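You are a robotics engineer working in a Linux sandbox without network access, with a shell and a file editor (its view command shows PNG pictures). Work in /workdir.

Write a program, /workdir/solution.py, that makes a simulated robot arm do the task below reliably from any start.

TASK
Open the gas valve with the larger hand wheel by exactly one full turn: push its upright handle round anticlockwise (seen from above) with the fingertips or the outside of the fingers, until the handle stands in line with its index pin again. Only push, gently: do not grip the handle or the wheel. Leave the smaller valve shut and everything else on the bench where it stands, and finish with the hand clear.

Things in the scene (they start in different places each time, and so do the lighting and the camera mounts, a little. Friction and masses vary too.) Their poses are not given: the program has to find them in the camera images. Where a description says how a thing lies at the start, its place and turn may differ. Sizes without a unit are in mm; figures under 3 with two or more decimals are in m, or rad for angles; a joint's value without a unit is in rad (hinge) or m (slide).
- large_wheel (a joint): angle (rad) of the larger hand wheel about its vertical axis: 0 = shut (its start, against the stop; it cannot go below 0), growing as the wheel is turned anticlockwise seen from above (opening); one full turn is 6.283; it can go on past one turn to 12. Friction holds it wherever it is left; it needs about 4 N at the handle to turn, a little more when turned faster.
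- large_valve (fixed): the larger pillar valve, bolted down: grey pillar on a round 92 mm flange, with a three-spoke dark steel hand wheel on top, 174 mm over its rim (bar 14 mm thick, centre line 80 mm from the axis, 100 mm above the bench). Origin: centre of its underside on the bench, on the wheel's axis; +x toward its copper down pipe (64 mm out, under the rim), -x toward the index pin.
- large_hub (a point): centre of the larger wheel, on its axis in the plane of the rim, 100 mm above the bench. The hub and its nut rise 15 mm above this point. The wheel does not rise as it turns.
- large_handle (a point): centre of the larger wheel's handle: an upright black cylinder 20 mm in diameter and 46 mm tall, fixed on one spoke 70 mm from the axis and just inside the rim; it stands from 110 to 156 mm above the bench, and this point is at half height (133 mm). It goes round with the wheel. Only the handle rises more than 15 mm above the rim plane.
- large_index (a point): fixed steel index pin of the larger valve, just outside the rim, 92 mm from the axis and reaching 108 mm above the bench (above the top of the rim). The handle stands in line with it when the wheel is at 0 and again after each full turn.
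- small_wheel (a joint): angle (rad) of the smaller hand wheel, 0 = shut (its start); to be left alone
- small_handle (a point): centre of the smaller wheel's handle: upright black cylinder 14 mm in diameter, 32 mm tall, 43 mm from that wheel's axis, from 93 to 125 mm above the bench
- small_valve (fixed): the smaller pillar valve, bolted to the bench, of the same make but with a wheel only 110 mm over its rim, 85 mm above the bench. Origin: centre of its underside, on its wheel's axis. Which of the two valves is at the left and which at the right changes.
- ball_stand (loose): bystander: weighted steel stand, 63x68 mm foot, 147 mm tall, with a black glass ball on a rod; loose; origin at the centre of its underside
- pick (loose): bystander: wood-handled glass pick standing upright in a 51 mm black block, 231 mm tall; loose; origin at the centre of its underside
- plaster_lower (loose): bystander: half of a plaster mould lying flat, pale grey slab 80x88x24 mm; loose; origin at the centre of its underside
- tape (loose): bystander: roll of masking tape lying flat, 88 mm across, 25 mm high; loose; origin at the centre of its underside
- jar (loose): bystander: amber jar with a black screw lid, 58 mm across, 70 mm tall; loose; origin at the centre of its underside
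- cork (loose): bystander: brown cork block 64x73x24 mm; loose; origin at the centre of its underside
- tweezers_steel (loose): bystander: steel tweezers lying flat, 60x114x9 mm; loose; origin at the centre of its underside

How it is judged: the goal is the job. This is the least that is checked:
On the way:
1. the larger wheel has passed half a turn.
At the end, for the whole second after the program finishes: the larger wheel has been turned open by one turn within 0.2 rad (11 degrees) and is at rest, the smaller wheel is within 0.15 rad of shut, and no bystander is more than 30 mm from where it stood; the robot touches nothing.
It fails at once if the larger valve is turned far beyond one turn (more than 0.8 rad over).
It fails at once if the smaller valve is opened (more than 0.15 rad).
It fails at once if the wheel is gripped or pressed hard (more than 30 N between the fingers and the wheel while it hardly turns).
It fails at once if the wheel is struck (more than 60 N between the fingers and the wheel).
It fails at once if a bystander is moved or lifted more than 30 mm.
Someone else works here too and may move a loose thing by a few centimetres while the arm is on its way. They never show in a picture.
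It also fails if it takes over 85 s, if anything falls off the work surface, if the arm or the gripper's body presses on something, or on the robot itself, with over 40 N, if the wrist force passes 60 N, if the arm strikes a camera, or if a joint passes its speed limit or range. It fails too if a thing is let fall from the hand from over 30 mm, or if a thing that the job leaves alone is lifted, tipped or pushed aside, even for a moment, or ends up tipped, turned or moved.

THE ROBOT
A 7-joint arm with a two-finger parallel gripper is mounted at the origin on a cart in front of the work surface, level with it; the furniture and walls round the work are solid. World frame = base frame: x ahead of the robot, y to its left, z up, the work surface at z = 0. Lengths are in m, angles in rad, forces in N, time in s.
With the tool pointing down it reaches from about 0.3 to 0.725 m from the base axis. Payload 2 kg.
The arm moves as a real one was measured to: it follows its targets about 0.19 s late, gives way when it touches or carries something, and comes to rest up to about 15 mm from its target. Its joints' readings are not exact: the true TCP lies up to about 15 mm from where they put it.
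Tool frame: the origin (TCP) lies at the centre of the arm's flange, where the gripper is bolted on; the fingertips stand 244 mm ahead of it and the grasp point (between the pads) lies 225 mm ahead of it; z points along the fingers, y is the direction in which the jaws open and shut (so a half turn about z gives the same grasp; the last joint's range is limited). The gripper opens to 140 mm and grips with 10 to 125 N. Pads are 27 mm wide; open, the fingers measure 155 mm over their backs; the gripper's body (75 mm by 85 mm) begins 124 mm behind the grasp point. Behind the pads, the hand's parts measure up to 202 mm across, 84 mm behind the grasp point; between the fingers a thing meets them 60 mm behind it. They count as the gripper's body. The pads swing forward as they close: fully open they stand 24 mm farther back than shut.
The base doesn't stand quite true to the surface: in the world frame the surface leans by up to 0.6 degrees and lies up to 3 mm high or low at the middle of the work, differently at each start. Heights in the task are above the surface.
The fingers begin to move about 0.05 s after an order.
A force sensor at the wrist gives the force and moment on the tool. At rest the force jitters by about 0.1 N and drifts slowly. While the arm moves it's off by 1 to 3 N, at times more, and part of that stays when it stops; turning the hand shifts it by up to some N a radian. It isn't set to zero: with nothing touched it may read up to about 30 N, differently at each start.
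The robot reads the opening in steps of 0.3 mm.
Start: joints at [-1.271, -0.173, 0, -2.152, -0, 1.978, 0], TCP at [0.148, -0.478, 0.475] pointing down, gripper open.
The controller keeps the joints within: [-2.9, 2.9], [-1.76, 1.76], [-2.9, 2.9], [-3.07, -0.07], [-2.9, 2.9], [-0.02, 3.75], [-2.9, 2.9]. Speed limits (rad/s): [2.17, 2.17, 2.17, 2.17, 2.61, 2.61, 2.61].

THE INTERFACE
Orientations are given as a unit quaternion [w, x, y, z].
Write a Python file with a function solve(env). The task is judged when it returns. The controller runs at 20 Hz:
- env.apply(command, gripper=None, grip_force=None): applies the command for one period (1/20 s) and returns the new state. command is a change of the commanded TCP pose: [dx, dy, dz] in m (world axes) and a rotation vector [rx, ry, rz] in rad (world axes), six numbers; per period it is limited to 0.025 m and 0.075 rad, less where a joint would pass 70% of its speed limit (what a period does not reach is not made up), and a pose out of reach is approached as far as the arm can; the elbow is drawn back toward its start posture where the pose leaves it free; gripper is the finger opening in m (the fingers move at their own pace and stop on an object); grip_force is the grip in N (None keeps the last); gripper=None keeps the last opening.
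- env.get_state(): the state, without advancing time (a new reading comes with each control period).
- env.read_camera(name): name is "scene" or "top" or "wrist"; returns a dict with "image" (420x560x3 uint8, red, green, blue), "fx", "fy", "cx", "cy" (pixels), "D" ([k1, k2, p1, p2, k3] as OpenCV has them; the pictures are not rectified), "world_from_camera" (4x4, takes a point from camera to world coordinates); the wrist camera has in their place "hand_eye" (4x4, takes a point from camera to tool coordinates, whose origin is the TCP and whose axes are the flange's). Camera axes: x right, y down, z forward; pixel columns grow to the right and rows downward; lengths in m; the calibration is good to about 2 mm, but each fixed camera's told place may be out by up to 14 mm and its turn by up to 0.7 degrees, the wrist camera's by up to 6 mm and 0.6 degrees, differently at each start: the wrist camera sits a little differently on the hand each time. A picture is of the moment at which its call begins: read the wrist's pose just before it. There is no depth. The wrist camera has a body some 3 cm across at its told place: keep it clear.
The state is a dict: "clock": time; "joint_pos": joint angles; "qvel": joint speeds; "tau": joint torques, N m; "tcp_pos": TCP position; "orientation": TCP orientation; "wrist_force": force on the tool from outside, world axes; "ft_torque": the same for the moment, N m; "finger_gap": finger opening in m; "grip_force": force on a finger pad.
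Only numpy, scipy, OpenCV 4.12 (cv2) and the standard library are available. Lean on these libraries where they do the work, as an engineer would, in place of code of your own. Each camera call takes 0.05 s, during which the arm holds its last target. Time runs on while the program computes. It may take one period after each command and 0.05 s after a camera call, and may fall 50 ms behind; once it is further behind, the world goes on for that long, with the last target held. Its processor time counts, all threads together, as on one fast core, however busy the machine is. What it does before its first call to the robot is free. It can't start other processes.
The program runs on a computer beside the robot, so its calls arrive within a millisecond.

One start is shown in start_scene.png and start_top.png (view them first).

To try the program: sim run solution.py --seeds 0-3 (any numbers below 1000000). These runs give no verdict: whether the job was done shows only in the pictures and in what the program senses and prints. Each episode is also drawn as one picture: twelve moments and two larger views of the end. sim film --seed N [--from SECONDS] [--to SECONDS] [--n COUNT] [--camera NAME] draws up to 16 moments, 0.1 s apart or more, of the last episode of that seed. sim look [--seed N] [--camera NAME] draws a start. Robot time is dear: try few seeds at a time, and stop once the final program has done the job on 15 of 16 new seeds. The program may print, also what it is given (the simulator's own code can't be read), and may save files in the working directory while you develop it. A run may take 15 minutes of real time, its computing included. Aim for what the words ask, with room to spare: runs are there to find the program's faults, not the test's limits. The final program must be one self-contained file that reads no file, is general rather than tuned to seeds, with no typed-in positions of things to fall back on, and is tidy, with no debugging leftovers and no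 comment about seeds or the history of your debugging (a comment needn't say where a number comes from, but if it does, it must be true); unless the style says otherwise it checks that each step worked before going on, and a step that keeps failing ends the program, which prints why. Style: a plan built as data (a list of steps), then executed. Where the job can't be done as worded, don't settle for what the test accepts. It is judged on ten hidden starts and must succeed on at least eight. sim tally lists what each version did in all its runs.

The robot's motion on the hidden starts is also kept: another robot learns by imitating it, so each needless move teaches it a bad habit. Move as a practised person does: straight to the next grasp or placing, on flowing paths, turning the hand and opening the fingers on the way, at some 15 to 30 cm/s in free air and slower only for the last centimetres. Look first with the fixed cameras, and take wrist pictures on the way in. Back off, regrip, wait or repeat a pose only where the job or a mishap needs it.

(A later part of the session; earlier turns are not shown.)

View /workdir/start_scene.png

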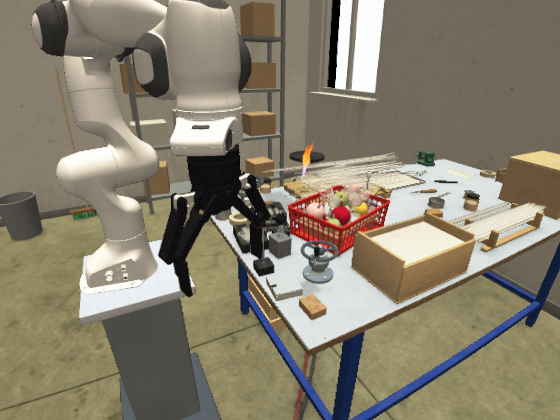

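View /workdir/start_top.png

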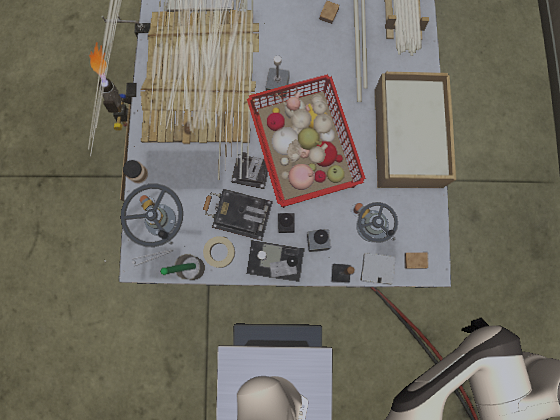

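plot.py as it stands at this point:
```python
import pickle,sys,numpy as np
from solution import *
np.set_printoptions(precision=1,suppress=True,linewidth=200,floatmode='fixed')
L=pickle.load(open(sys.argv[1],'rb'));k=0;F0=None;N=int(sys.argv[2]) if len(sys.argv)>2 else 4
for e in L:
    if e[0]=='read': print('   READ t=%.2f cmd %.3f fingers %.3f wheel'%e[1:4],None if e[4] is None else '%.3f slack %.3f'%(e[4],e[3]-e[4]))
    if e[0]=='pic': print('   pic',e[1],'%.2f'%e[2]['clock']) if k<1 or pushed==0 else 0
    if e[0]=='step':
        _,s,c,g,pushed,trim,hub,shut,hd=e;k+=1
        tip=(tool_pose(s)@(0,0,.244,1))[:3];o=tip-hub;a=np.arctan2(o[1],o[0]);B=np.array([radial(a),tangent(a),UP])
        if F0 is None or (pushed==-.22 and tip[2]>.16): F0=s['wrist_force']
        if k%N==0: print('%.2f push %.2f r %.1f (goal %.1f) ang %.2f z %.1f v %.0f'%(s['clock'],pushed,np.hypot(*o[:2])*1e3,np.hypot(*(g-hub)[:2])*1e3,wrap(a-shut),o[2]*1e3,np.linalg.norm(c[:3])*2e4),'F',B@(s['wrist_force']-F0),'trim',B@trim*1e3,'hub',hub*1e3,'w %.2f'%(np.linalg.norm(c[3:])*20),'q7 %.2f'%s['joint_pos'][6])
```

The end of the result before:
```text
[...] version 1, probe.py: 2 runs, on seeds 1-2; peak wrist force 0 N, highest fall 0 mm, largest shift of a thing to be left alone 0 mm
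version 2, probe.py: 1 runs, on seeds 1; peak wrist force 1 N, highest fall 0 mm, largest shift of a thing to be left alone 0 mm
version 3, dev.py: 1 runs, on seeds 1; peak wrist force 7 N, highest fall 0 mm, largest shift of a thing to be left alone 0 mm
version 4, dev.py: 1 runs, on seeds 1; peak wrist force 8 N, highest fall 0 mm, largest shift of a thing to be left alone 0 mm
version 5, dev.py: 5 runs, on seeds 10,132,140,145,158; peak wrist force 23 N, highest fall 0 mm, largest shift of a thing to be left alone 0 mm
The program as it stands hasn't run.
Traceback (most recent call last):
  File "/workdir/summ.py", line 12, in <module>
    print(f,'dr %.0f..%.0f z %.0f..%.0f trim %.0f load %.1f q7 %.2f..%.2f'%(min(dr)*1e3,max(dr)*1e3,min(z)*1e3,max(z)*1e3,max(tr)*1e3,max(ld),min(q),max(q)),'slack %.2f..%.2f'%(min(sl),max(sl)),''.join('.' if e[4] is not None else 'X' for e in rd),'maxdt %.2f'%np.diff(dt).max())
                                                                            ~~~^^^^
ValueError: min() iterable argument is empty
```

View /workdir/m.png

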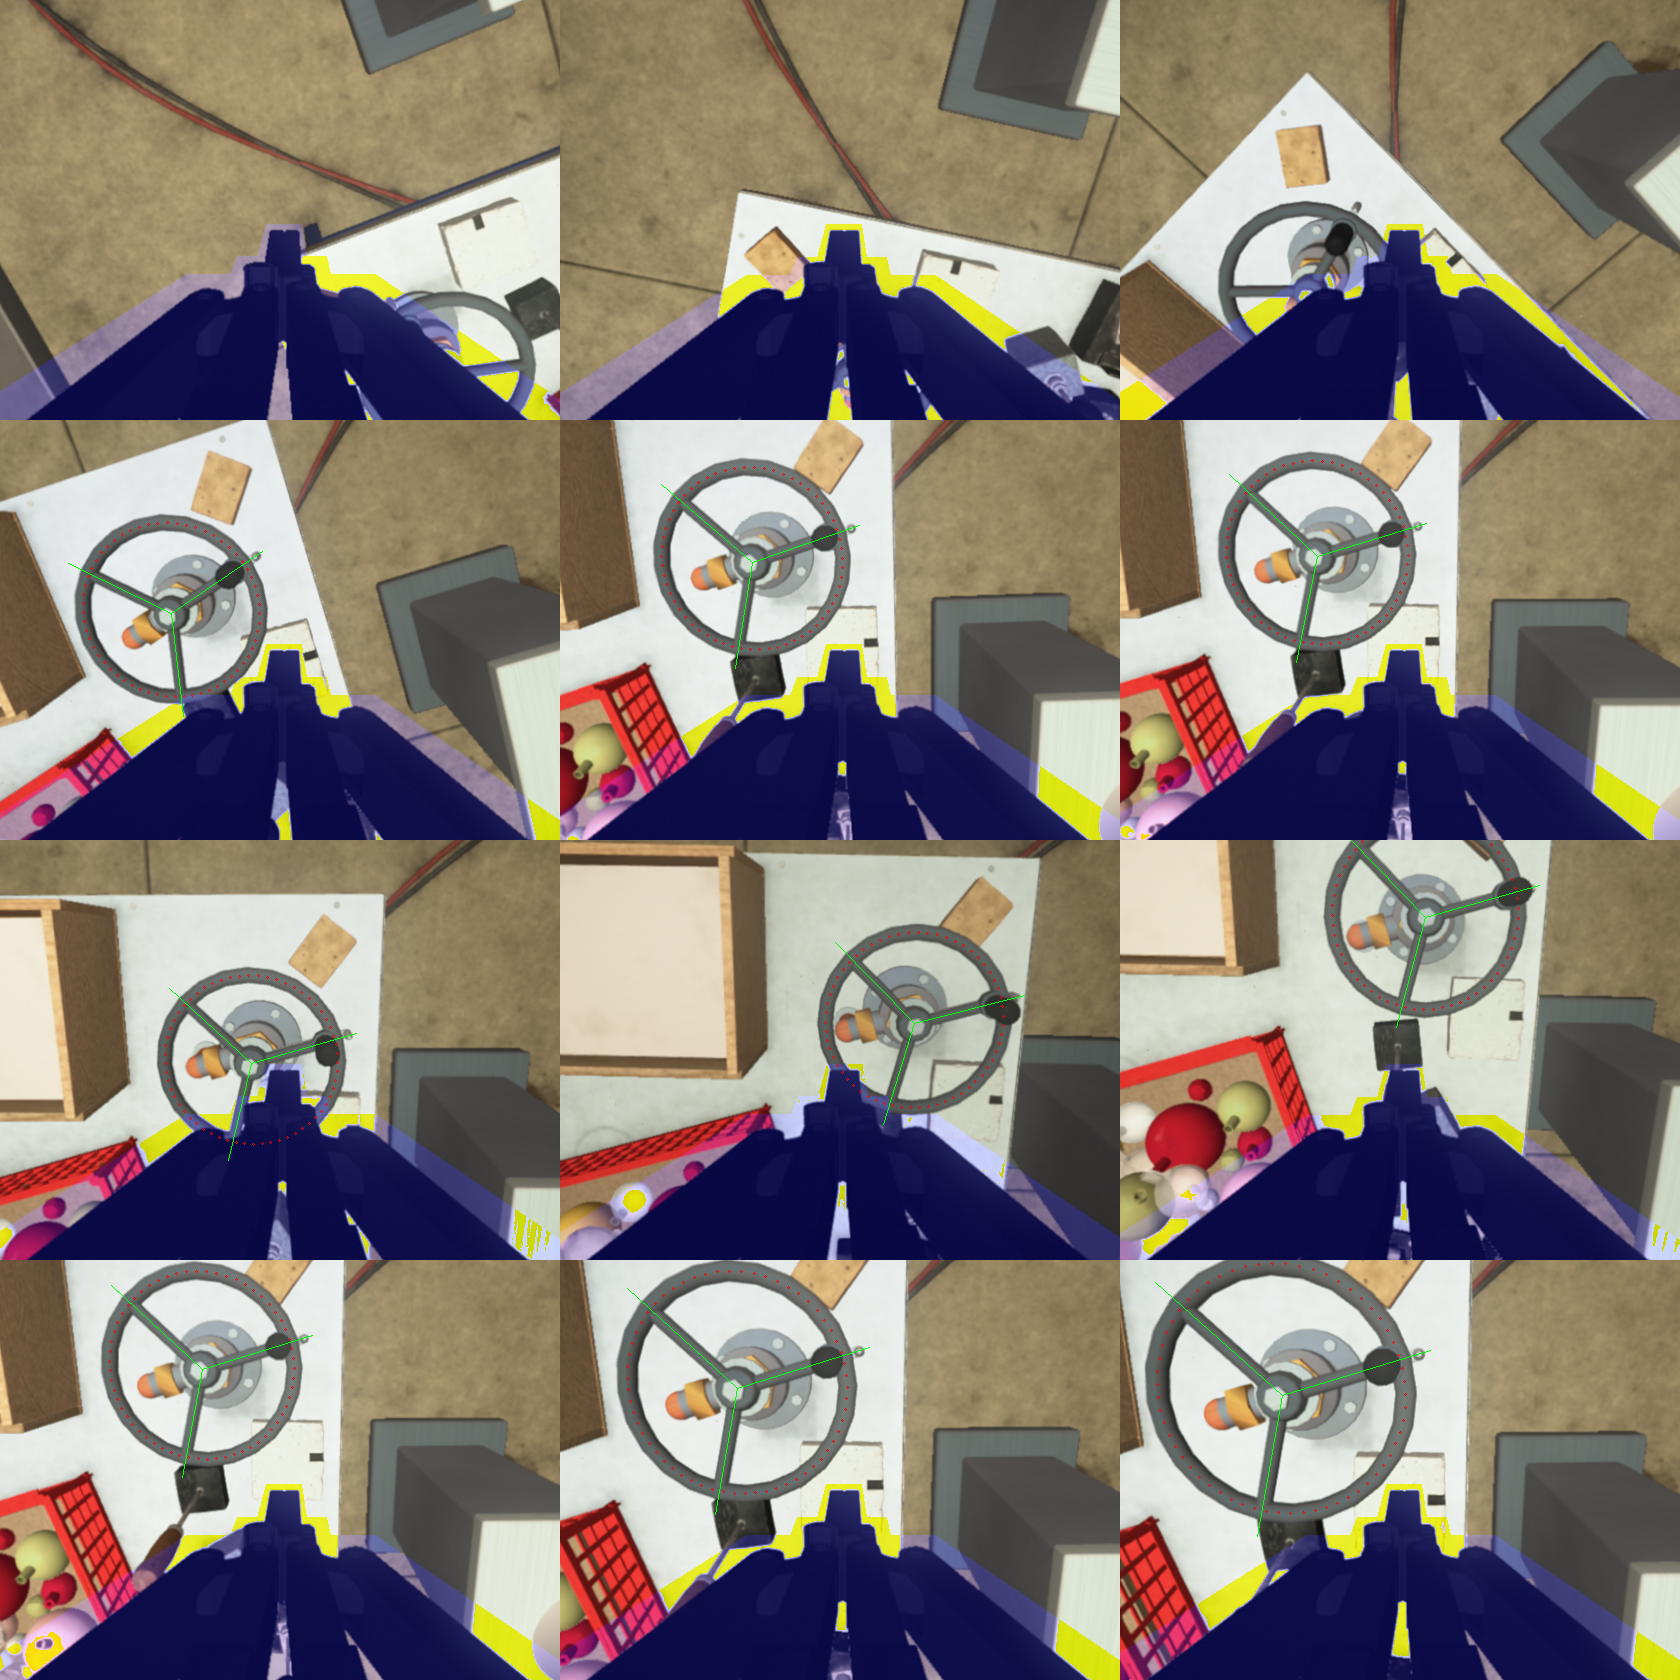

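```bash
cd /workdir; python3 plot.py d/r1799216009637.pkl 3 | sed -n '18,75p' | cut -c1-170; echo; python3 plot.py d/r1799216118092.pkl 3 | sed -n '22,90p'| cut -c1-170; cat > mont.py <<'E'
import pickle,sys,cv2,numpy as np
ims=[]
for f in sys.argv[1:]:
    P=[e for e in pickle.load(open(f,'rb')) if e[0]=='pic' and e[1]=='wrist']
    for e in P[:10]:
        im=e[3]['image'][...,::-1].copy();cv2.putText(im,'%.2f'%e[2]['clock'],(5,25),0,.8,(0,0,255),2);ims.append(im)
    while len(ims)%5: ims.append(ims[0]*0)
cv2.imwrite('m.png',cv2.resize(np.vstack([np.hstack(ims[i:i+5]) for i in range(0,len(ims),5)]),None,fx=.7,fy=.7,interpolation=cv2.INTER_AREA))
E
python3 mont.py d/r1799216009637.pkl d/r1799216152532.pkl d/r1799216076960.pkl
```

View /workdir/m.png

```text
2.60 push -0.22 r 290.3 (goal 256.0) ang 1.35 z 184.8 v 282 F [0.0 0.0 0.0] trim [-10.2  -8.1   2.1] hub [499.5 312.0 100.0] w 0.40 q7 1.82
2.75 push -0.22 r 252.8 (goal 216.1) ang 1.29 z 184.8 v 294 F [0.0 0.0 0.0] trim [-11.2  -7.1   2.2] hub [499.5 312.0 100.0] w 0.36 q7 1.98
2.90 push -0.22 r 212.2 (goal 177.3) ang 1.24 z 184.7 v 286 F [0.0 0.0 0.0] trim [-12.8  -6.4   2.3] hub [499.5 312.0 100.0] w 0.31 q7 2.15
3.05 push -0.22 r 169.1 (goal 140.3) ang 1.14 z 184.6 v 255 F [0.0 0.0 0.0] trim [-13.2  -7.1   2.4] hub [499.5 312.0 100.0] w 0.26 q7 2.31
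3.20 push -0.22 r 134.3 (goal 107.0) ang 1.00 z 185.2 v 279 F [0.0 0.0 0.0] trim [-12.3  -7.9   2.4] hub [499.5 312.0 100.0] w 0.21 q7 2.47
3.35 push -0.22 r 105.4 (goal 82.2) ang 0.80 z 185.9 v 304 F [0.0 0.0 0.0] trim [-11.6  -9.6   2.3] hub [499.5 312.0 100.0] w 0.14 q7 2.63
3.50 push -0.22 r 83.7 (goal 74.6) ang 0.45 z 187.6 v 250 F [0.0 0.0 0.0] trim [ -9.0 -14.3   2.0] hub [499.5 312.0 100.0] w 0.07 q7 2.78
   READ t=3.60 cmd -0.220 fingers 0.000 wheel -0.009 slack 0.009
3.70 push -0.22 r 87.5 (goal 96.0) ang 0.01 z 189.3 v 205 F [0.0 0.0 0.0] trim [ -2.5 -21.1   0.3] hub [509.3 300.3 101.8] w 0.00 q7 2.85
3.85 push -0.22 r 84.9 (goal 92.4) ang -0.07 z 182.0 v 207 F [0.0 0.0 0.0] trim [  0.5 -30.4  -3.0] hub [509.3 300.3 101.8] w 0.00 q7 2.86
   READ t=4.00 cmd -0.220 fingers 0.000 wheel -0.009 slack 0.009
4.05 push -0.22 r 85.2 (goal 89.2) ang -0.27 z 157.9 v 315 F [0.0 0.0 0.0] trim [  5.5 -33.9  -7.8] hub [508.8 300.6 101.4] w 0.04 q7 2.87
4.20 push -0.22 r 86.0 (goal 88.0) ang -0.35 z 133.5 v 140 F [0.0 0.0 0.0] trim [  6.6 -35.0 -11.9] hub [508.8 300.6 101.4] w 0.00 q7 2.87
4.35 push -0.22 r 78.3 (goal 87.3) ang -0.32 z 108.8 v 123 F [0.0 0.0 0.0] trim [  4.4 -36.2 -14.4] hub [508.8 300.6 101.4] w 0.00 q7 2.86
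   READ t=4.40 cmd -0.220 fingers 0.000 wheel 0.009 slack -0.009
4.55 push -0.22 r 73.7 (goal 86.4) ang -0.30 z 84.8 v 156 F [0.0 0.0 0.0] trim [  2.7 -36.8 -15.9] hub [508.0 301.1 101.9] w 0.00 q7 2.85
4.70 push -0.22 r 77.4 (goal 86.5) ang -0.34 z 66.4 v 136 F [0.0 0.0 0.0] trim [  3.4 -37.2 -18.4] hub [508.0 301.1 101.9] w 0.00 q7 2.85
4.85 push -0.22 r 78.4 (goal 86.5) ang -0.33 z 43.6 v 40 F [-0.6 -1.1  1.3] trim [  2.5 -37.9 -20.5] hub [508.0 301.1 101.9] w 0.00 q7 2.84
5.00 push -0.15 r 76.0 (goal 86.0) ang -0.34 z 29.2 v 31 F [ 0.2 -1.5  1.1] trim [  3.6 -37.1 -21.4] hub [508.0 301.1 101.9] w 0.11 q7 2.83
5.15 push -0.09 r 76.0 (goal 85.2) ang -0.34 z 27.8 v 44 F [-1.1 -1.4  1.3] trim [  4.9 -35.9 -21.4] hub [508.0 301.1 101.9] w 0.11 q7 2.82
5.30 push -0.02 r 76.0 (goal 84.3) ang -0.34 z 27.8 v 48 F [-1.3 -3.0  1.2] trim [  7.0 -34.0 -21.4] hub [508.0 301.1 101.9] w 0.11 q7 2.82
5.45 push 0.05 r 75.8 (goal 83.5) ang -0.31 z 27.8 v 44 F [-2.0 -4.4  0.4] trim [  8.8 -31.8 -21.3] hub [508.0 301.1 101.9] w 0.12 q7 2.82
5.60 push 0.12 r 74.9 (goal 82.6) ang -0.24 z 27.7 v 34 F [-2.3 -4.9  1.0] trim [  9.7 -30.0 -21.3] hub [508.0 301.1 101.9] w 0.12 q7 2.81
5.75 push 0.20 r 73.8 (goal 81.7) ang -0.15 z 27.6 v 40 F [-4.3 -4.9  0.0] trim [ 10.9 -28.4 -21.2] hub [508.0 301.1 101.9] w 0.17 q7 2.81
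5.90 push 0.32 r 73.1 (goal 80.3) ang -0.07 z 27.4 v 52 F [-4.8 -5.9  0.2] trim [ 13.3 -26.9 -21.0] hub [508.0 301.1 101.9] w 0.22 q7 2.81
6.05 push 0.46 r 77.9 (goal 78.6) ang 0.04 z 26.9 v 57 F [-3.3 -5.6  0.8] trim [ 15.7 -26.2 -20.8] hub [508.0 301.1 101.9] w 0.27 q7 2.80
6.20 push 0.62 r 93.5 (goal 77.8) ang 0.25 z 25.4 v 67 F [ 0.9 -1.1  0.8] trim [ 12.9 -28.4 -20.4] hub [508.0 301.1 101.9] w 0.30 q7 2.80
   READ t=6.25 cmd 0.618 fingers 0.536 wheel 0.428 slack 0.109
6.40 push 0.84 r 97.4 (goal 76.9) ang 0.43 z 28.0 v 52 F [ 1.5 -3.5  0.7] trim [  8.2 -29.4 -20.0] hub [507.1 302.0 102.4] w 0.31 q7 2.79
6.55 push 1.00 r 97.7 (goal 76.2) ang 0.56 z 28.1 v 35 F [ 2.8 -4.1  2.1] trim [  3.0 -29.4 -20.1] hub [507.1 302.0 102.4] w 0.31 q7 2.77
6.70 push 1.17 r 97.7 (goal 75.8) ang 0.71 z 28.1 v 27 F [ 1.5 -2.9  4.1] trim [ -2.8 -28.7 -20.1] hub [507.1 302.0 102.4] w 0.34 q7 2.76
6.85 push 1.33 r 97.9 (goal 75.6) ang 0.86 z 28.0 v 19 F [ 2.3 -4.0  2.9] trim [ -9.0 -27.5 -20.1] hub [507.1 302.0 102.4] w 0.52 q7 2.74
7.00 push 1.50 r 100.1 (goal 75.5) ang 1.02 z 26.8 v 25 F [ 1.3 -2.5 -0.1] trim [-15.5 -25.8 -20.0] hub [507.1 302.0 102.4] w 0.87 q7 2.70
   READ t=7.10 cmd 1.552 fingers 1.317 wheel 1.065 slack 0.253
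7.20 push 1.72 r 101.7 (goal 75.5) ang 1.27 z 26.7 v 27 F [ 1.5  1.4 -1.4] trim [-21.2 -21.4 -19.7] hub [506.9 302.6 103.1] w 1.48 q7 2.60
7.35 push 1.88 r 98.5 (goal 75.5) ang 1.40 z 27.2 v 27 F [1.3 0.3 0.6] trim [-24.1 -18.1 -19.5] hub [506.9 302.6 103.1] w 1.10 q7 2.47
7.50 push 2.05 r 95.1 (goal 75.5) ang 1.51 z 26.2 v 37 F [ 0.2 -0.5  0.9] trim [-26.0 -15.1 -19.2] hub [506.9 302.6 103.1] w 1.10 q7 2.33
7.65 push 2.21 r 94.4 (goal 75.5) ang 1.64 z 25.9 v 27 F [ 1.5  1.1 -0.3] trim [-27.8 -11.4 -18.6] hub [506.9 302.6 103.1] w 1.10 q7 2.17
7.80 push 2.38 r 93.8 (goal 75.5) ang 1.78 z 27.1 v 22 F [1.0 0.2 0.1] trim [-29.2  -7.1 -18.0] hub [506.9 302.6 103.1] w 1.10 q7 2.02
   READ t=7.90 cmd 2.432 fingers 2.062 wheel 1.065 slack 0.997
8.00 push 2.43 r 91.6 (goal 76.4) ang 1.95 z 27.9 v 149 F [ 2.2 -0.7 -0.7] trim [-17.6   1.7  -8.8] hub [506.8 303.4 103.1] w 0.00 q7 1.83
8.15 push 2.43 r 98.7 (goal 78.4) ang 1.99 z 32.0 v 70 F [-0.8 -0.3 -0.7] trim [-10.1   4.7  -3.2] hub [506.8 303.4 103.1] w 0.00 q7 1.76
8.30 push 2.43 r 108.5 (goal 79.9) ang 2.01 z 41.9 v 118 F [2.5 0.2 0.8] trim [-9.2  4.0 -2.4] hub [506.8 303.4 103.1] w 0.00 q7 1.73
8.45 push 2.43 r 109.2 (goal 79.9) ang 1.99 z 53.7 v 198 F [ 2.5 -0.4 -1.4] trim [-18.3   5.2  -5.2] hub [506.8 303.4 103.1] w 0.00 q7 1.73
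8.60 push 2.43 r 105.7 (goal 79.9) ang 1.94 z 71.8 v 187 F [ 2.0 -1.5  0.4] trim [-27.1   5.9  -6.7] hub [506.8 303.4 103.1] w 0.00 q7 1.73
8.75 push 2.43 r 100.4 (goal 79.9) ang 1.94 z 100.0 v 77 F [ 2.1 -1.5 -1.4] trim [-30.2   8.9  -6.5] hub [506.8 303.4 103.1] w 0.00 q7 1.72
8.90 push 2.43 r 97.7 (goal 79.9) ang 1.99 z 124.2 v 46 F [ 1.1 -1.7  0.9] trim [-29.6  12.7  -7.8] hub [506.8 303.4 103.1] w 0.00 q7 1.71
9.05 push 2.43 r 98.2 (goal 79.9) ang 2.02 z 129.4 v 20 F [ 1.6  0.0 -0.0] trim [-29.3  14.2 -10.8] hub [506.8 303.4 103.1] w 0.00 q7 1.71
9.20 push 2.43 r 99.6 (goal 79.4) ang 2.00 z 126.5 v 60 F [ 1.8 -0.5 -0.9] trim [-29.5  14.3 -13.4] hub [506.8 303.4 103.1] w 0.26 q7 1.71
9.35 push 2.43 r 97.9 (goal 71.3) ang 1.97 z 123.4 v 132 F [ 2.0 -0.4 -1.5] trim [-29.9  14.8 -15.0] hub [506.8 303.4 103.1] w 0.56 q7 1.70
9.50 push 2.43 r 89.8 (goal 57.1) ang 1.96 z 121.7 v 149 F [ 3.3 -1.7 -0.6] trim [-30.0  17.3 -15.8] hub [506.8 303.4 103.1] w 0.56 q7 1.65
9.65 push 2.43 r 76.9 (goal 50.5) ang 2.10 z 123.9 v 58 F [-0.1 -1.0  0.3] trim [-26.9  24.9 -16.5] hub [506.8 303.4 103.1] w 0.26 q7 1.59
9.80 push 2.43 r 72.4 (goal 50.0) ang 2.29 z 122.8 v 37 F [ 2.7 -1.2  0.8] trim [-21.1  31.2 -17.7] hub [506.8 303.4 103.1] w 0.00 q7 1.53
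10.00 push 0.84 r 69.7 (goal 48.3) ang 2.33 z 118.5 v 46 F [ 0.8 -1.5 -1.2] trim [-20.2  31.3 -17.9] hub [507.6 301.9 102.0] w 0.18 q7 1.52
10.15 push 0.84 r 68.0 (goal 44.7) ang 2.32 z 118.7 v 60 F [ 1.6 -0.9  0.2] trim [-20.7  30.4 -17.1] hub [507.6 301.9 102.0] w 1.04 q7 1.52
10.30 push 0.84 r 65.8 (goal 37.4) ang 2.21 z 119.0 v 87 F [ 2.0 -0.6  1.0] trim [-24.0  27.3 -16.4] hub [507.6 301.9 102.0] w 1.48 q7 1.60
10.45 push 0.84 r 60.1 (goal 35.7) ang 1.97 z 119.7 v 81 F [ 3.9  1.1 -1.9] trim [-29.9  19.8 -16.0] hub [507.6 301.9 102.0] w 1.48 q7 1.79
10.60 push 0.84 r 56.5 (goal 41.3) ang 1.62 z 121.2 v 63 F [ 2.2  1.1 -1.5] trim [-34.7   8.1 -16.0] hub [507.6 301.9 102.0] w 1.48 q7 2.01

3.20 push -0.22 r 166.0 (goal 132.9) ang 1.05 z 187.0 v 300 F [0.0 0.0 0.0] trim [-14.0  -4.3   1.4] hub [579.5 308.0 100.0] w 0.25 q7 2.55
3.35 push -0.22 r 130.8 (goal 101.5) ang 0.90 z 188.8 v 292 F [0.0 0.0 0.0] trim [-15.0  -6.5   0.7] hub [579.5 308.0 100.0] w 0.18 q7 2.71
3.50 push -0.22 r 99.5 (goal 80.3) ang 0.65 z 191.2 v 271 F [0.0 0.0 0.0] trim [-14.3 -10.5  -0.8] hub [579.5 308.0 100.0] w 0.12 q7 2.83
3.65 push -0.22 r 79.4 (goal 77.5) ang 0.48 z 184.6 v 303 F [0.0 0.0 0.0] trim [-13.6 -15.1  -2.2] hub [579.5 308.0 100.0] w 0.04 q7 2.86
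   READ t=3.70 cmd -0.220 fingers 0.000 wheel -0.000 slack 0.000
3.85 push -0.22 r 94.1 (goal 101.1) ang 0.14 z 171.1 v 194 F [0.0 0.0 0.0] trim [ -6.0 -29.8  -0.6] hub [604.3 295.8 102.3] w 0.00 q7 2.87
4.00 push -0.22 r 92.0 (goal 93.9) ang -0.05 z 165.5 v 204 F [0.0 0.0 0.0] trim [ -2.2 -34.4  -0.1] hub [604.3 295.8 102.3] w 0.00 q7 2.87
   READ t=4.10 cmd -0.220 fingers 0.000 wheel -0.009 slack 0.009
4.20 push -0.22 r 84.3 (goal 89.8) ang -0.14 z 142.5 v 146 F [0.0 0.0 0.0] trim [ -2.5 -36.7  -2.3] hub [603.9 295.7 102.0] w 0.00 q7 2.87
4.35 push -0.22 r 72.0 (goal 87.9) ang -0.15 z 118.8 v 123 F [0.0 0.0 0.0] trim [ -4.7 -38.4  -4.0] hub [603.9 295.7 102.0] w 0.00 q7 2.86
   READ t=4.50 cmd -0.220 fingers 0.000 wheel 0.000 slack 0.000
4.55 push -0.22 r 66.3 (goal 85.9) ang -0.20 z 90.4 v 245 F [0.0 0.0 0.0] trim [ -3.3 -39.0  -4.4] hub [602.8 296.1 102.1] w 0.02 q7 2.85
4.70 push -0.22 r 67.2 (goal 85.8) ang -0.21 z 74.4 v 152 F [0.0 0.0 0.0] trim [ -3.4 -39.2  -4.8] hub [602.8 296.1 102.1] w 0.00 q7 2.85
4.85 push -0.22 r 67.1 (goal 85.8) ang -0.20 z 55.3 v 98 F [-1.0  0.8  1.3] trim [ -4.2 -39.5  -6.1] hub [602.8 296.1 102.1] w 0.00 q7 2.84
5.00 push -0.22 r 65.5 (goal 86.0) ang -0.22 z 48.9 v 139 F [-2.1  0.9 18.5] trim [  1.0 -23.6  -4.7] hub [602.8 296.1 102.1] w 0.00 q7 2.83
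5.15 push -0.22 r 65.7 (goal 88.2) ang -0.21 z 49.2 v 34 F [-2.5 -2.1 11.4] trim [  4.0 -13.3  -5.5] hub [602.8 296.1 102.1] w 0.00 q7 2.82
5.30 push -0.22 r 65.8 (goal 89.8) ang -0.21 z 49.7 v 146 F [-3.2 -2.7  8.8] trim [  5.0 -10.9  -5.7] hub [602.8 296.1 102.1] w 0.00 q7 2.82
5.45 push -0.22 r 66.2 (goal 89.8) ang -0.22 z 50.4 v 250 F [-4.2 -0.2  1.7] trim [ 10.1 -21.2  -9.2] hub [602.8 296.1 102.1] w 0.00 q7 2.82
5.60 push -0.22 r 74.1 (goal 89.8) ang -0.22 z 57.6 v 253 F [-1.2  2.3 -2.4] trim [ 11.9 -28.4  -7.9] hub [602.8 296.1 102.1] w 0.00 q7 2.82
5.75 push -0.22 r 81.9 (goal 89.8) ang -0.29 z 87.4 v 107 F [0.0 0.0 0.0] trim [ 10.3 -30.5  -2.8] hub [602.8 296.1 102.1] w 0.00 q7 2.84
5.90 push -0.22 r 76.2 (goal 89.8) ang -0.35 z 120.8 v 74 F [0.0 0.0 0.0] trim [  8.8 -32.9  -0.9] hub [602.8 296.1 102.1] w 0.00 q7 2.85
6.05 push -0.22 r 68.6 (goal 89.8) ang -0.36 z 129.5 v 45 F [0.0 0.0 0.0] trim [  7.9 -34.2  -3.4] hub [602.8 296.1 102.1] w 0.00 q7 2.85
6.20 push -0.22 r 69.7 (goal 89.2) ang -0.34 z 121.8 v 37 F [0.0 0.0 0.0] trim [  6.2 -35.1  -5.6] hub [602.8 296.1 102.1] w 0.10 q7 2.85
6.35 push -0.22 r 70.9 (goal 81.1) ang -0.32 z 116.3 v 97 F [0.0 0.0 0.0] trim [  4.4 -36.4  -5.4] hub [602.8 296.1 102.1] w 0.24 q7 2.85
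6.50 push -0.22 r 66.0 (goal 64.6) ang -0.30 z 117.8 v 146 F [0.0 0.0 0.0] trim [  2.0 -37.8  -4.3] hub [602.8 296.1 102.1] w 0.33 q7 2.85
6.65 push -0.22 r 49.0 (goal 49.4) ang -0.12 z 119.4 v 142 F [0.0 0.0 0.0] trim [ -5.5 -38.0  -3.9] hub [602.8 296.1 102.1] w 0.35 q7 2.84
6.80 push -0.22 r 37.8 (goal 41.5) ang 0.40 z 119.8 v 121 F [0.0 0.0 0.0] trim [-22.8 -30.2  -3.7] hub [602.8 296.1 102.1] w 0.32 q7 2.84
6.95 push -0.22 r 45.4 (goal 44.3) ang 0.94 z 120.2 v 71 F [0.0 0.0 0.0] trim [-33.9 -15.0  -3.7] hub [602.8 296.1 102.1] w 0.22 q7 2.83
7.10 push -0.22 r 59.7 (goal 49.3) ang 1.19 z 120.9 v 18 F [0.0 0.0 0.0] trim [-36.5  -6.2  -3.8] hub [602.8 296.1 102.1] w 0.06 q7 2.83
7.25 push -0.22 r 69.6 (goal 50.0) ang 1.27 z 121.1 v 25 F [0.0 0.0 0.0] trim [-37.7  -2.1  -4.1] hub [602.8 296.1 102.1] w 0.00 q7 2.83
7.45 push -0.21 r 71.9 (goal 50.4) ang 1.30 z 120.4 v 26 F [ 0.1  0.5 -0.3] trim [-38.8   0.4  -4.4] hub [602.6 297.0 102.1] w 0.07 q7 2.83
7.60 push -0.21 r 71.8 (goal 47.8) ang 1.31 z 120.4 v 85 F [-0.3  0.7 -0.2] trim [-39.9   1.8  -4.5] hub [602.6 297.0 102.1] w 0.41 q7 2.83
7.75 push -0.21 r 68.6 (goal 43.5) ang 1.27 z 120.1 v 135 F [ 0.8 -0.2 -1.0] trim [-41.0   1.8  -4.6] hub [602.6 297.0 102.1] w 0.53 q7 2.82
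7.90 push -0.21 r 60.8 (goal 50.0) ang 1.06 z 120.7 v 200 F [-0.0  1.9 -0.7] trim [-41.5  -6.2  -4.7] hub [602.6 297.0 102.1] w 0.44 q7 2.81
8.05 push -0.21 r 52.1 (goal 72.0) ang 0.59 z 121.6 v 160 F [-1.4 -0.2 -1.0] trim [-34.9 -24.2  -5.0] hub [602.6 297.0 102.1] w 0.15 q7 2.81
8.20 push -0.21 r 55.2 (goal 84.7) ang 0.00 z 117.3 v 122 F [-1.7 -1.3  1.9] trim [-15.7 -39.4  -5.3] hub [602.6 297.0 102.1] w 0.00 q7 2.81
8.35 push -0.21 r 65.8 (goal 85.7) ang -0.19 z 101.7 v 133 F [-1.4 -0.3 -0.5] trim [ -7.4 -41.4  -5.1] hub [602.6 297.0 102.1] w 0.00 q7 2.82
8.50 push -0.21 r 68.1 (goal 85.7) ang -0.20 z 84.9 v 145 F [ 0.2  0.0 -0.2] trim [ -7.4 -41.8  -5.2] hub [602.6 297.0 102.1] w 0.00 q7 2.82
8.65 push -0.21 r 65.5 (goal 85.7) ang -0.22 z 66.6 v 141 F [-0.1 -0.2 -0.0] trim [ -6.5 -41.9  -6.1] hub [602.6 297.0 102.1] w 0.00 q7 2.82
8.80 push -0.21 r 64.8 (goal 85.7) ang -0.23 z 47.6 v 55 F [-5.7 -1.8 23.6] trim [ -5.9 -41.8  -7.0] hub [602.6 297.0 102.1] w 0.00 q7 2.82
8.95 push -0.21 r 63.1 (goal 86.4) ang -0.27 z 40.6 v 59 F [-1.6 -3.4  3.2] trim [  3.0 -18.7  -4.4] hub [602.6 297.0 102.1] w 0.00 q7 2.81
9.10 push -0.21 r 64.3 (goal 88.9) ang -0.24 z 30.3 v 136 F [-3.1 -4.7  2.8] trim [  5.2 -10.8  -2.8] hub [602.6 297.0 102.1] w 0.00 q7 2.80
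9.25 push -0.21 r 65.1 (goal 89.7) ang -0.21 z 32.9 v 199 F [-1.9 -2.4 -4.4] trim [  7.2 -13.3  -0.9] hub [602.6 297.0 102.1] w 0.00 q7 2.80
9.40 push -0.21 r 69.1 (goal 89.7) ang -0.23 z 46.0 v 243 F [-1.2 -2.5 -4.0] trim [ 12.5 -23.5   0.8] hub [602.6 297.0 102.1] w 0.00 q7 2.80
9.55 push -0.21 r 79.9 (goal 89.7) ang -0.24 z 77.7 v 143 F [-0.8  0.5 -2.4] trim [ 12.1 -28.5   3.2] hub [602.6 297.0 102.1] w 0.00 q7 2.82
9.70 push -0.21 r 81.7 (goal 89.7) ang -0.31 z 112.5 v 34 F [ 0.5 -0.5  1.6] trim [ 10.3 -30.9   3.5] hub [602.6 297.0 102.1] w 0.00 q7 2.84
9.85 push -0.21 r 74.0 (goal 89.7) ang -0.33 z 128.1 v 40 F [-2.3  0.0  1.2] trim [  8.1 -33.3   0.9] hub [602.6 297.0 102.1] w 0.00 q7 2.84
10.00 push -0.21 r 71.3 (goal 89.7) ang -0.32 z 124.8 v 16 F [-0.6 -0.3  0.9] trim [  6.0 -34.8  -1.7] hub [602.6 297.0 102.1] w 0.00 q7 2.84
10.15 push -0.21 r 71.8 (goal 87.5) ang -0.31 z 118.2 v 55 F [ 0.1 -0.1 -0.4] trim [  4.0 -36.3  -2.4] hub [602.6 297.0 102.1] w 0.15 q7 2.84
10.30 push -0.21 r 70.8 (goal 76.2) ang -0.32 z 118.0 v 123 F [-0.2  0.1 -0.2] trim [  2.7 -37.7  -1.7] hub [602.6 297.0 102.1] w 0.28 q7 2.84
10.45 push -0.21 r 60.6 (goal 59.0) ang -0.25 z 120.2 v 142 F [-0.0 -2.0  0.6] trim [ -1.0 -38.9  -1.3] hub [602.6 297.0 102.1] w 0.34 q7 2.84
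10.60 push -0.21 r 42.8 (goal 45.7) ang 0.04 z 121.6 v 136 F [-0.7 -1.0  1.0] trim [-12.2 -37.0  -1.6] hub [602.6 297.0 102.1] w 0.35 q7 2.83
10.75 push -0.21 r 37.8 (goal 41.4) ang 0.64 z 121.1 v 116 F [-0.6  0.3 -0.5] trim [-29.6 -23.9  -2.0] hub [602.6 297.0 102.1] w 0.29 q7 2.83
10.90 push -0.21 r 49.9 (goal 46.4) ang 1.07 z 121.0 v 52 F [-0.4 -0.3 -0.4] trim [-35.9 -10.1  -2.3] hub [602.6 297.0 102.1] w 0.17 q7 2.83
11.05 push -0.21 r 64.1 (goal 49.9) ang 1.25 z 121.7 v 23 F [0.1 1.0 1.4] trim [-37.2  -3.6  -2.7] hub [602.6 297.0 102.1] w 0.00 q7 2.83
11.20 push -0.21 r 71.4 (goal 50.0) ang 1.29 z 121.9 v 26 F [1.0 0.2 0.3] trim [-38.1  -0.8  -3.2] hub [602.6 297.0 102.1] w 0.00 q7 2.83
11.40 push -0.13 r 71.8 (goal 49.8) ang 1.31 z 121.1 v 48 F [-0.2  0.3 -0.2] trim [-39.2   1.0  -3.7] hub [602.6 297.2 102.1] w 0.22 q7 2.83
11.55 push -0.13 r 71.7 (goal 46.4) ang 1.31 z 120.9 v 105 F [-0.0  0.8 -0.1] trim [-40.2   2.3  -4.0] hub [602.6 297.2 102.1] w 0.49 q7 2.82
11.70 push -0.13 r 67.0 (goal 45.2) ang 1.21 z 120.4 v 155 F [ 0.7  0.5 -0.7] trim [-41.2  -0.7  -4.2] hub [602.6 297.2 102.1] w 0.53 q7 2.81
11.85 push -0.13 r 59.7 (goal 59.3) ang 0.91 z 121.6 v 186 F [0.1 1.7 0.3] trim [-40.6 -12.0  -4.4] hub [602.6 297.2 102.1] w 0.35 q7 2.80
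12.00 push -0.13 r 54.6 (goal 79.5) ang 0.39 z 121.5 v 143 F [-0.1  1.7 -1.0] trim [-29.4 -30.6  -5.0] hub [602.6 297.2 102.1] w 0.00 q7 2.80
12.15 push -0.13 r 60.5 (goal 84.5) ang -0.05 z 111.5 v 122 F [ 0.5 -1.4  0.5] trim [-13.4 -40.1  -5.2] hub [602.6 297.2 102.1] w 0.00 q7 2.80
12.30 push -0.13 r 69.2 (goal 84.7) ang -0.11 z 93.7 v 137 F [-0.2 -1.1  0.0] trim [-10.9 -40.7  -5.0] hub [602.6 297.2 102.1] w 0.00 q7 2.81
12.45 push -0.13 r 67.7 (goal 84.7) ang -0.11 z 76.9 v 146 F [-0.2 -1.0  0.5] trim [-10.9 -41.0  -5.5] hub [602.6 297.2 102.1] w 0.00 q7 2.81
12.60 push -0.13 r 65.7 (goal 84.7) ang -0.13 z 57.4 v 107 F [-1.0 -0.6 -0.5] trim [-10.4 -41.1  -6.5] hub [602.6 297.2 102.1] w 0.00 q7 2.81
12.75 push -0.13 r 64.3 (goal 84.7) ang -0.16 z 49.7 v 103 F [-1.7 -0.4  2.6] trim [ -8.7 -41.2  -7.9] hub [602.6 297.2 102.1] w 0.00 q7 2.80
12.90 push -0.11 r 64.4 (goal 84.6) ang -0.16 z 48.3 v 120 F [-2.1 -0.1 17.7] trim [ -0.8 -23.5  -7.6] hub [602.6 297.2 102.1] w 0.00 q7 2.80
13.05 push -0.11 r 64.5 (goal 86.9) ang -0.15 z 48.6 v 47 F [-3.8 -3.1 17.8] trim [  3.5 -12.6  -7.0] hub [602.6 297.2 102.1] w 0.00 q7 2.80
13.20 push -0.11 r 64.7 (goal 88.5) ang -0.14 z 49.3 v 148 F [-4.7 -4.6 11.1] trim [ 5.0 -9.9 -6.5] hub [602.6 297.2 102.1] w 0.00 q7 2.79
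```

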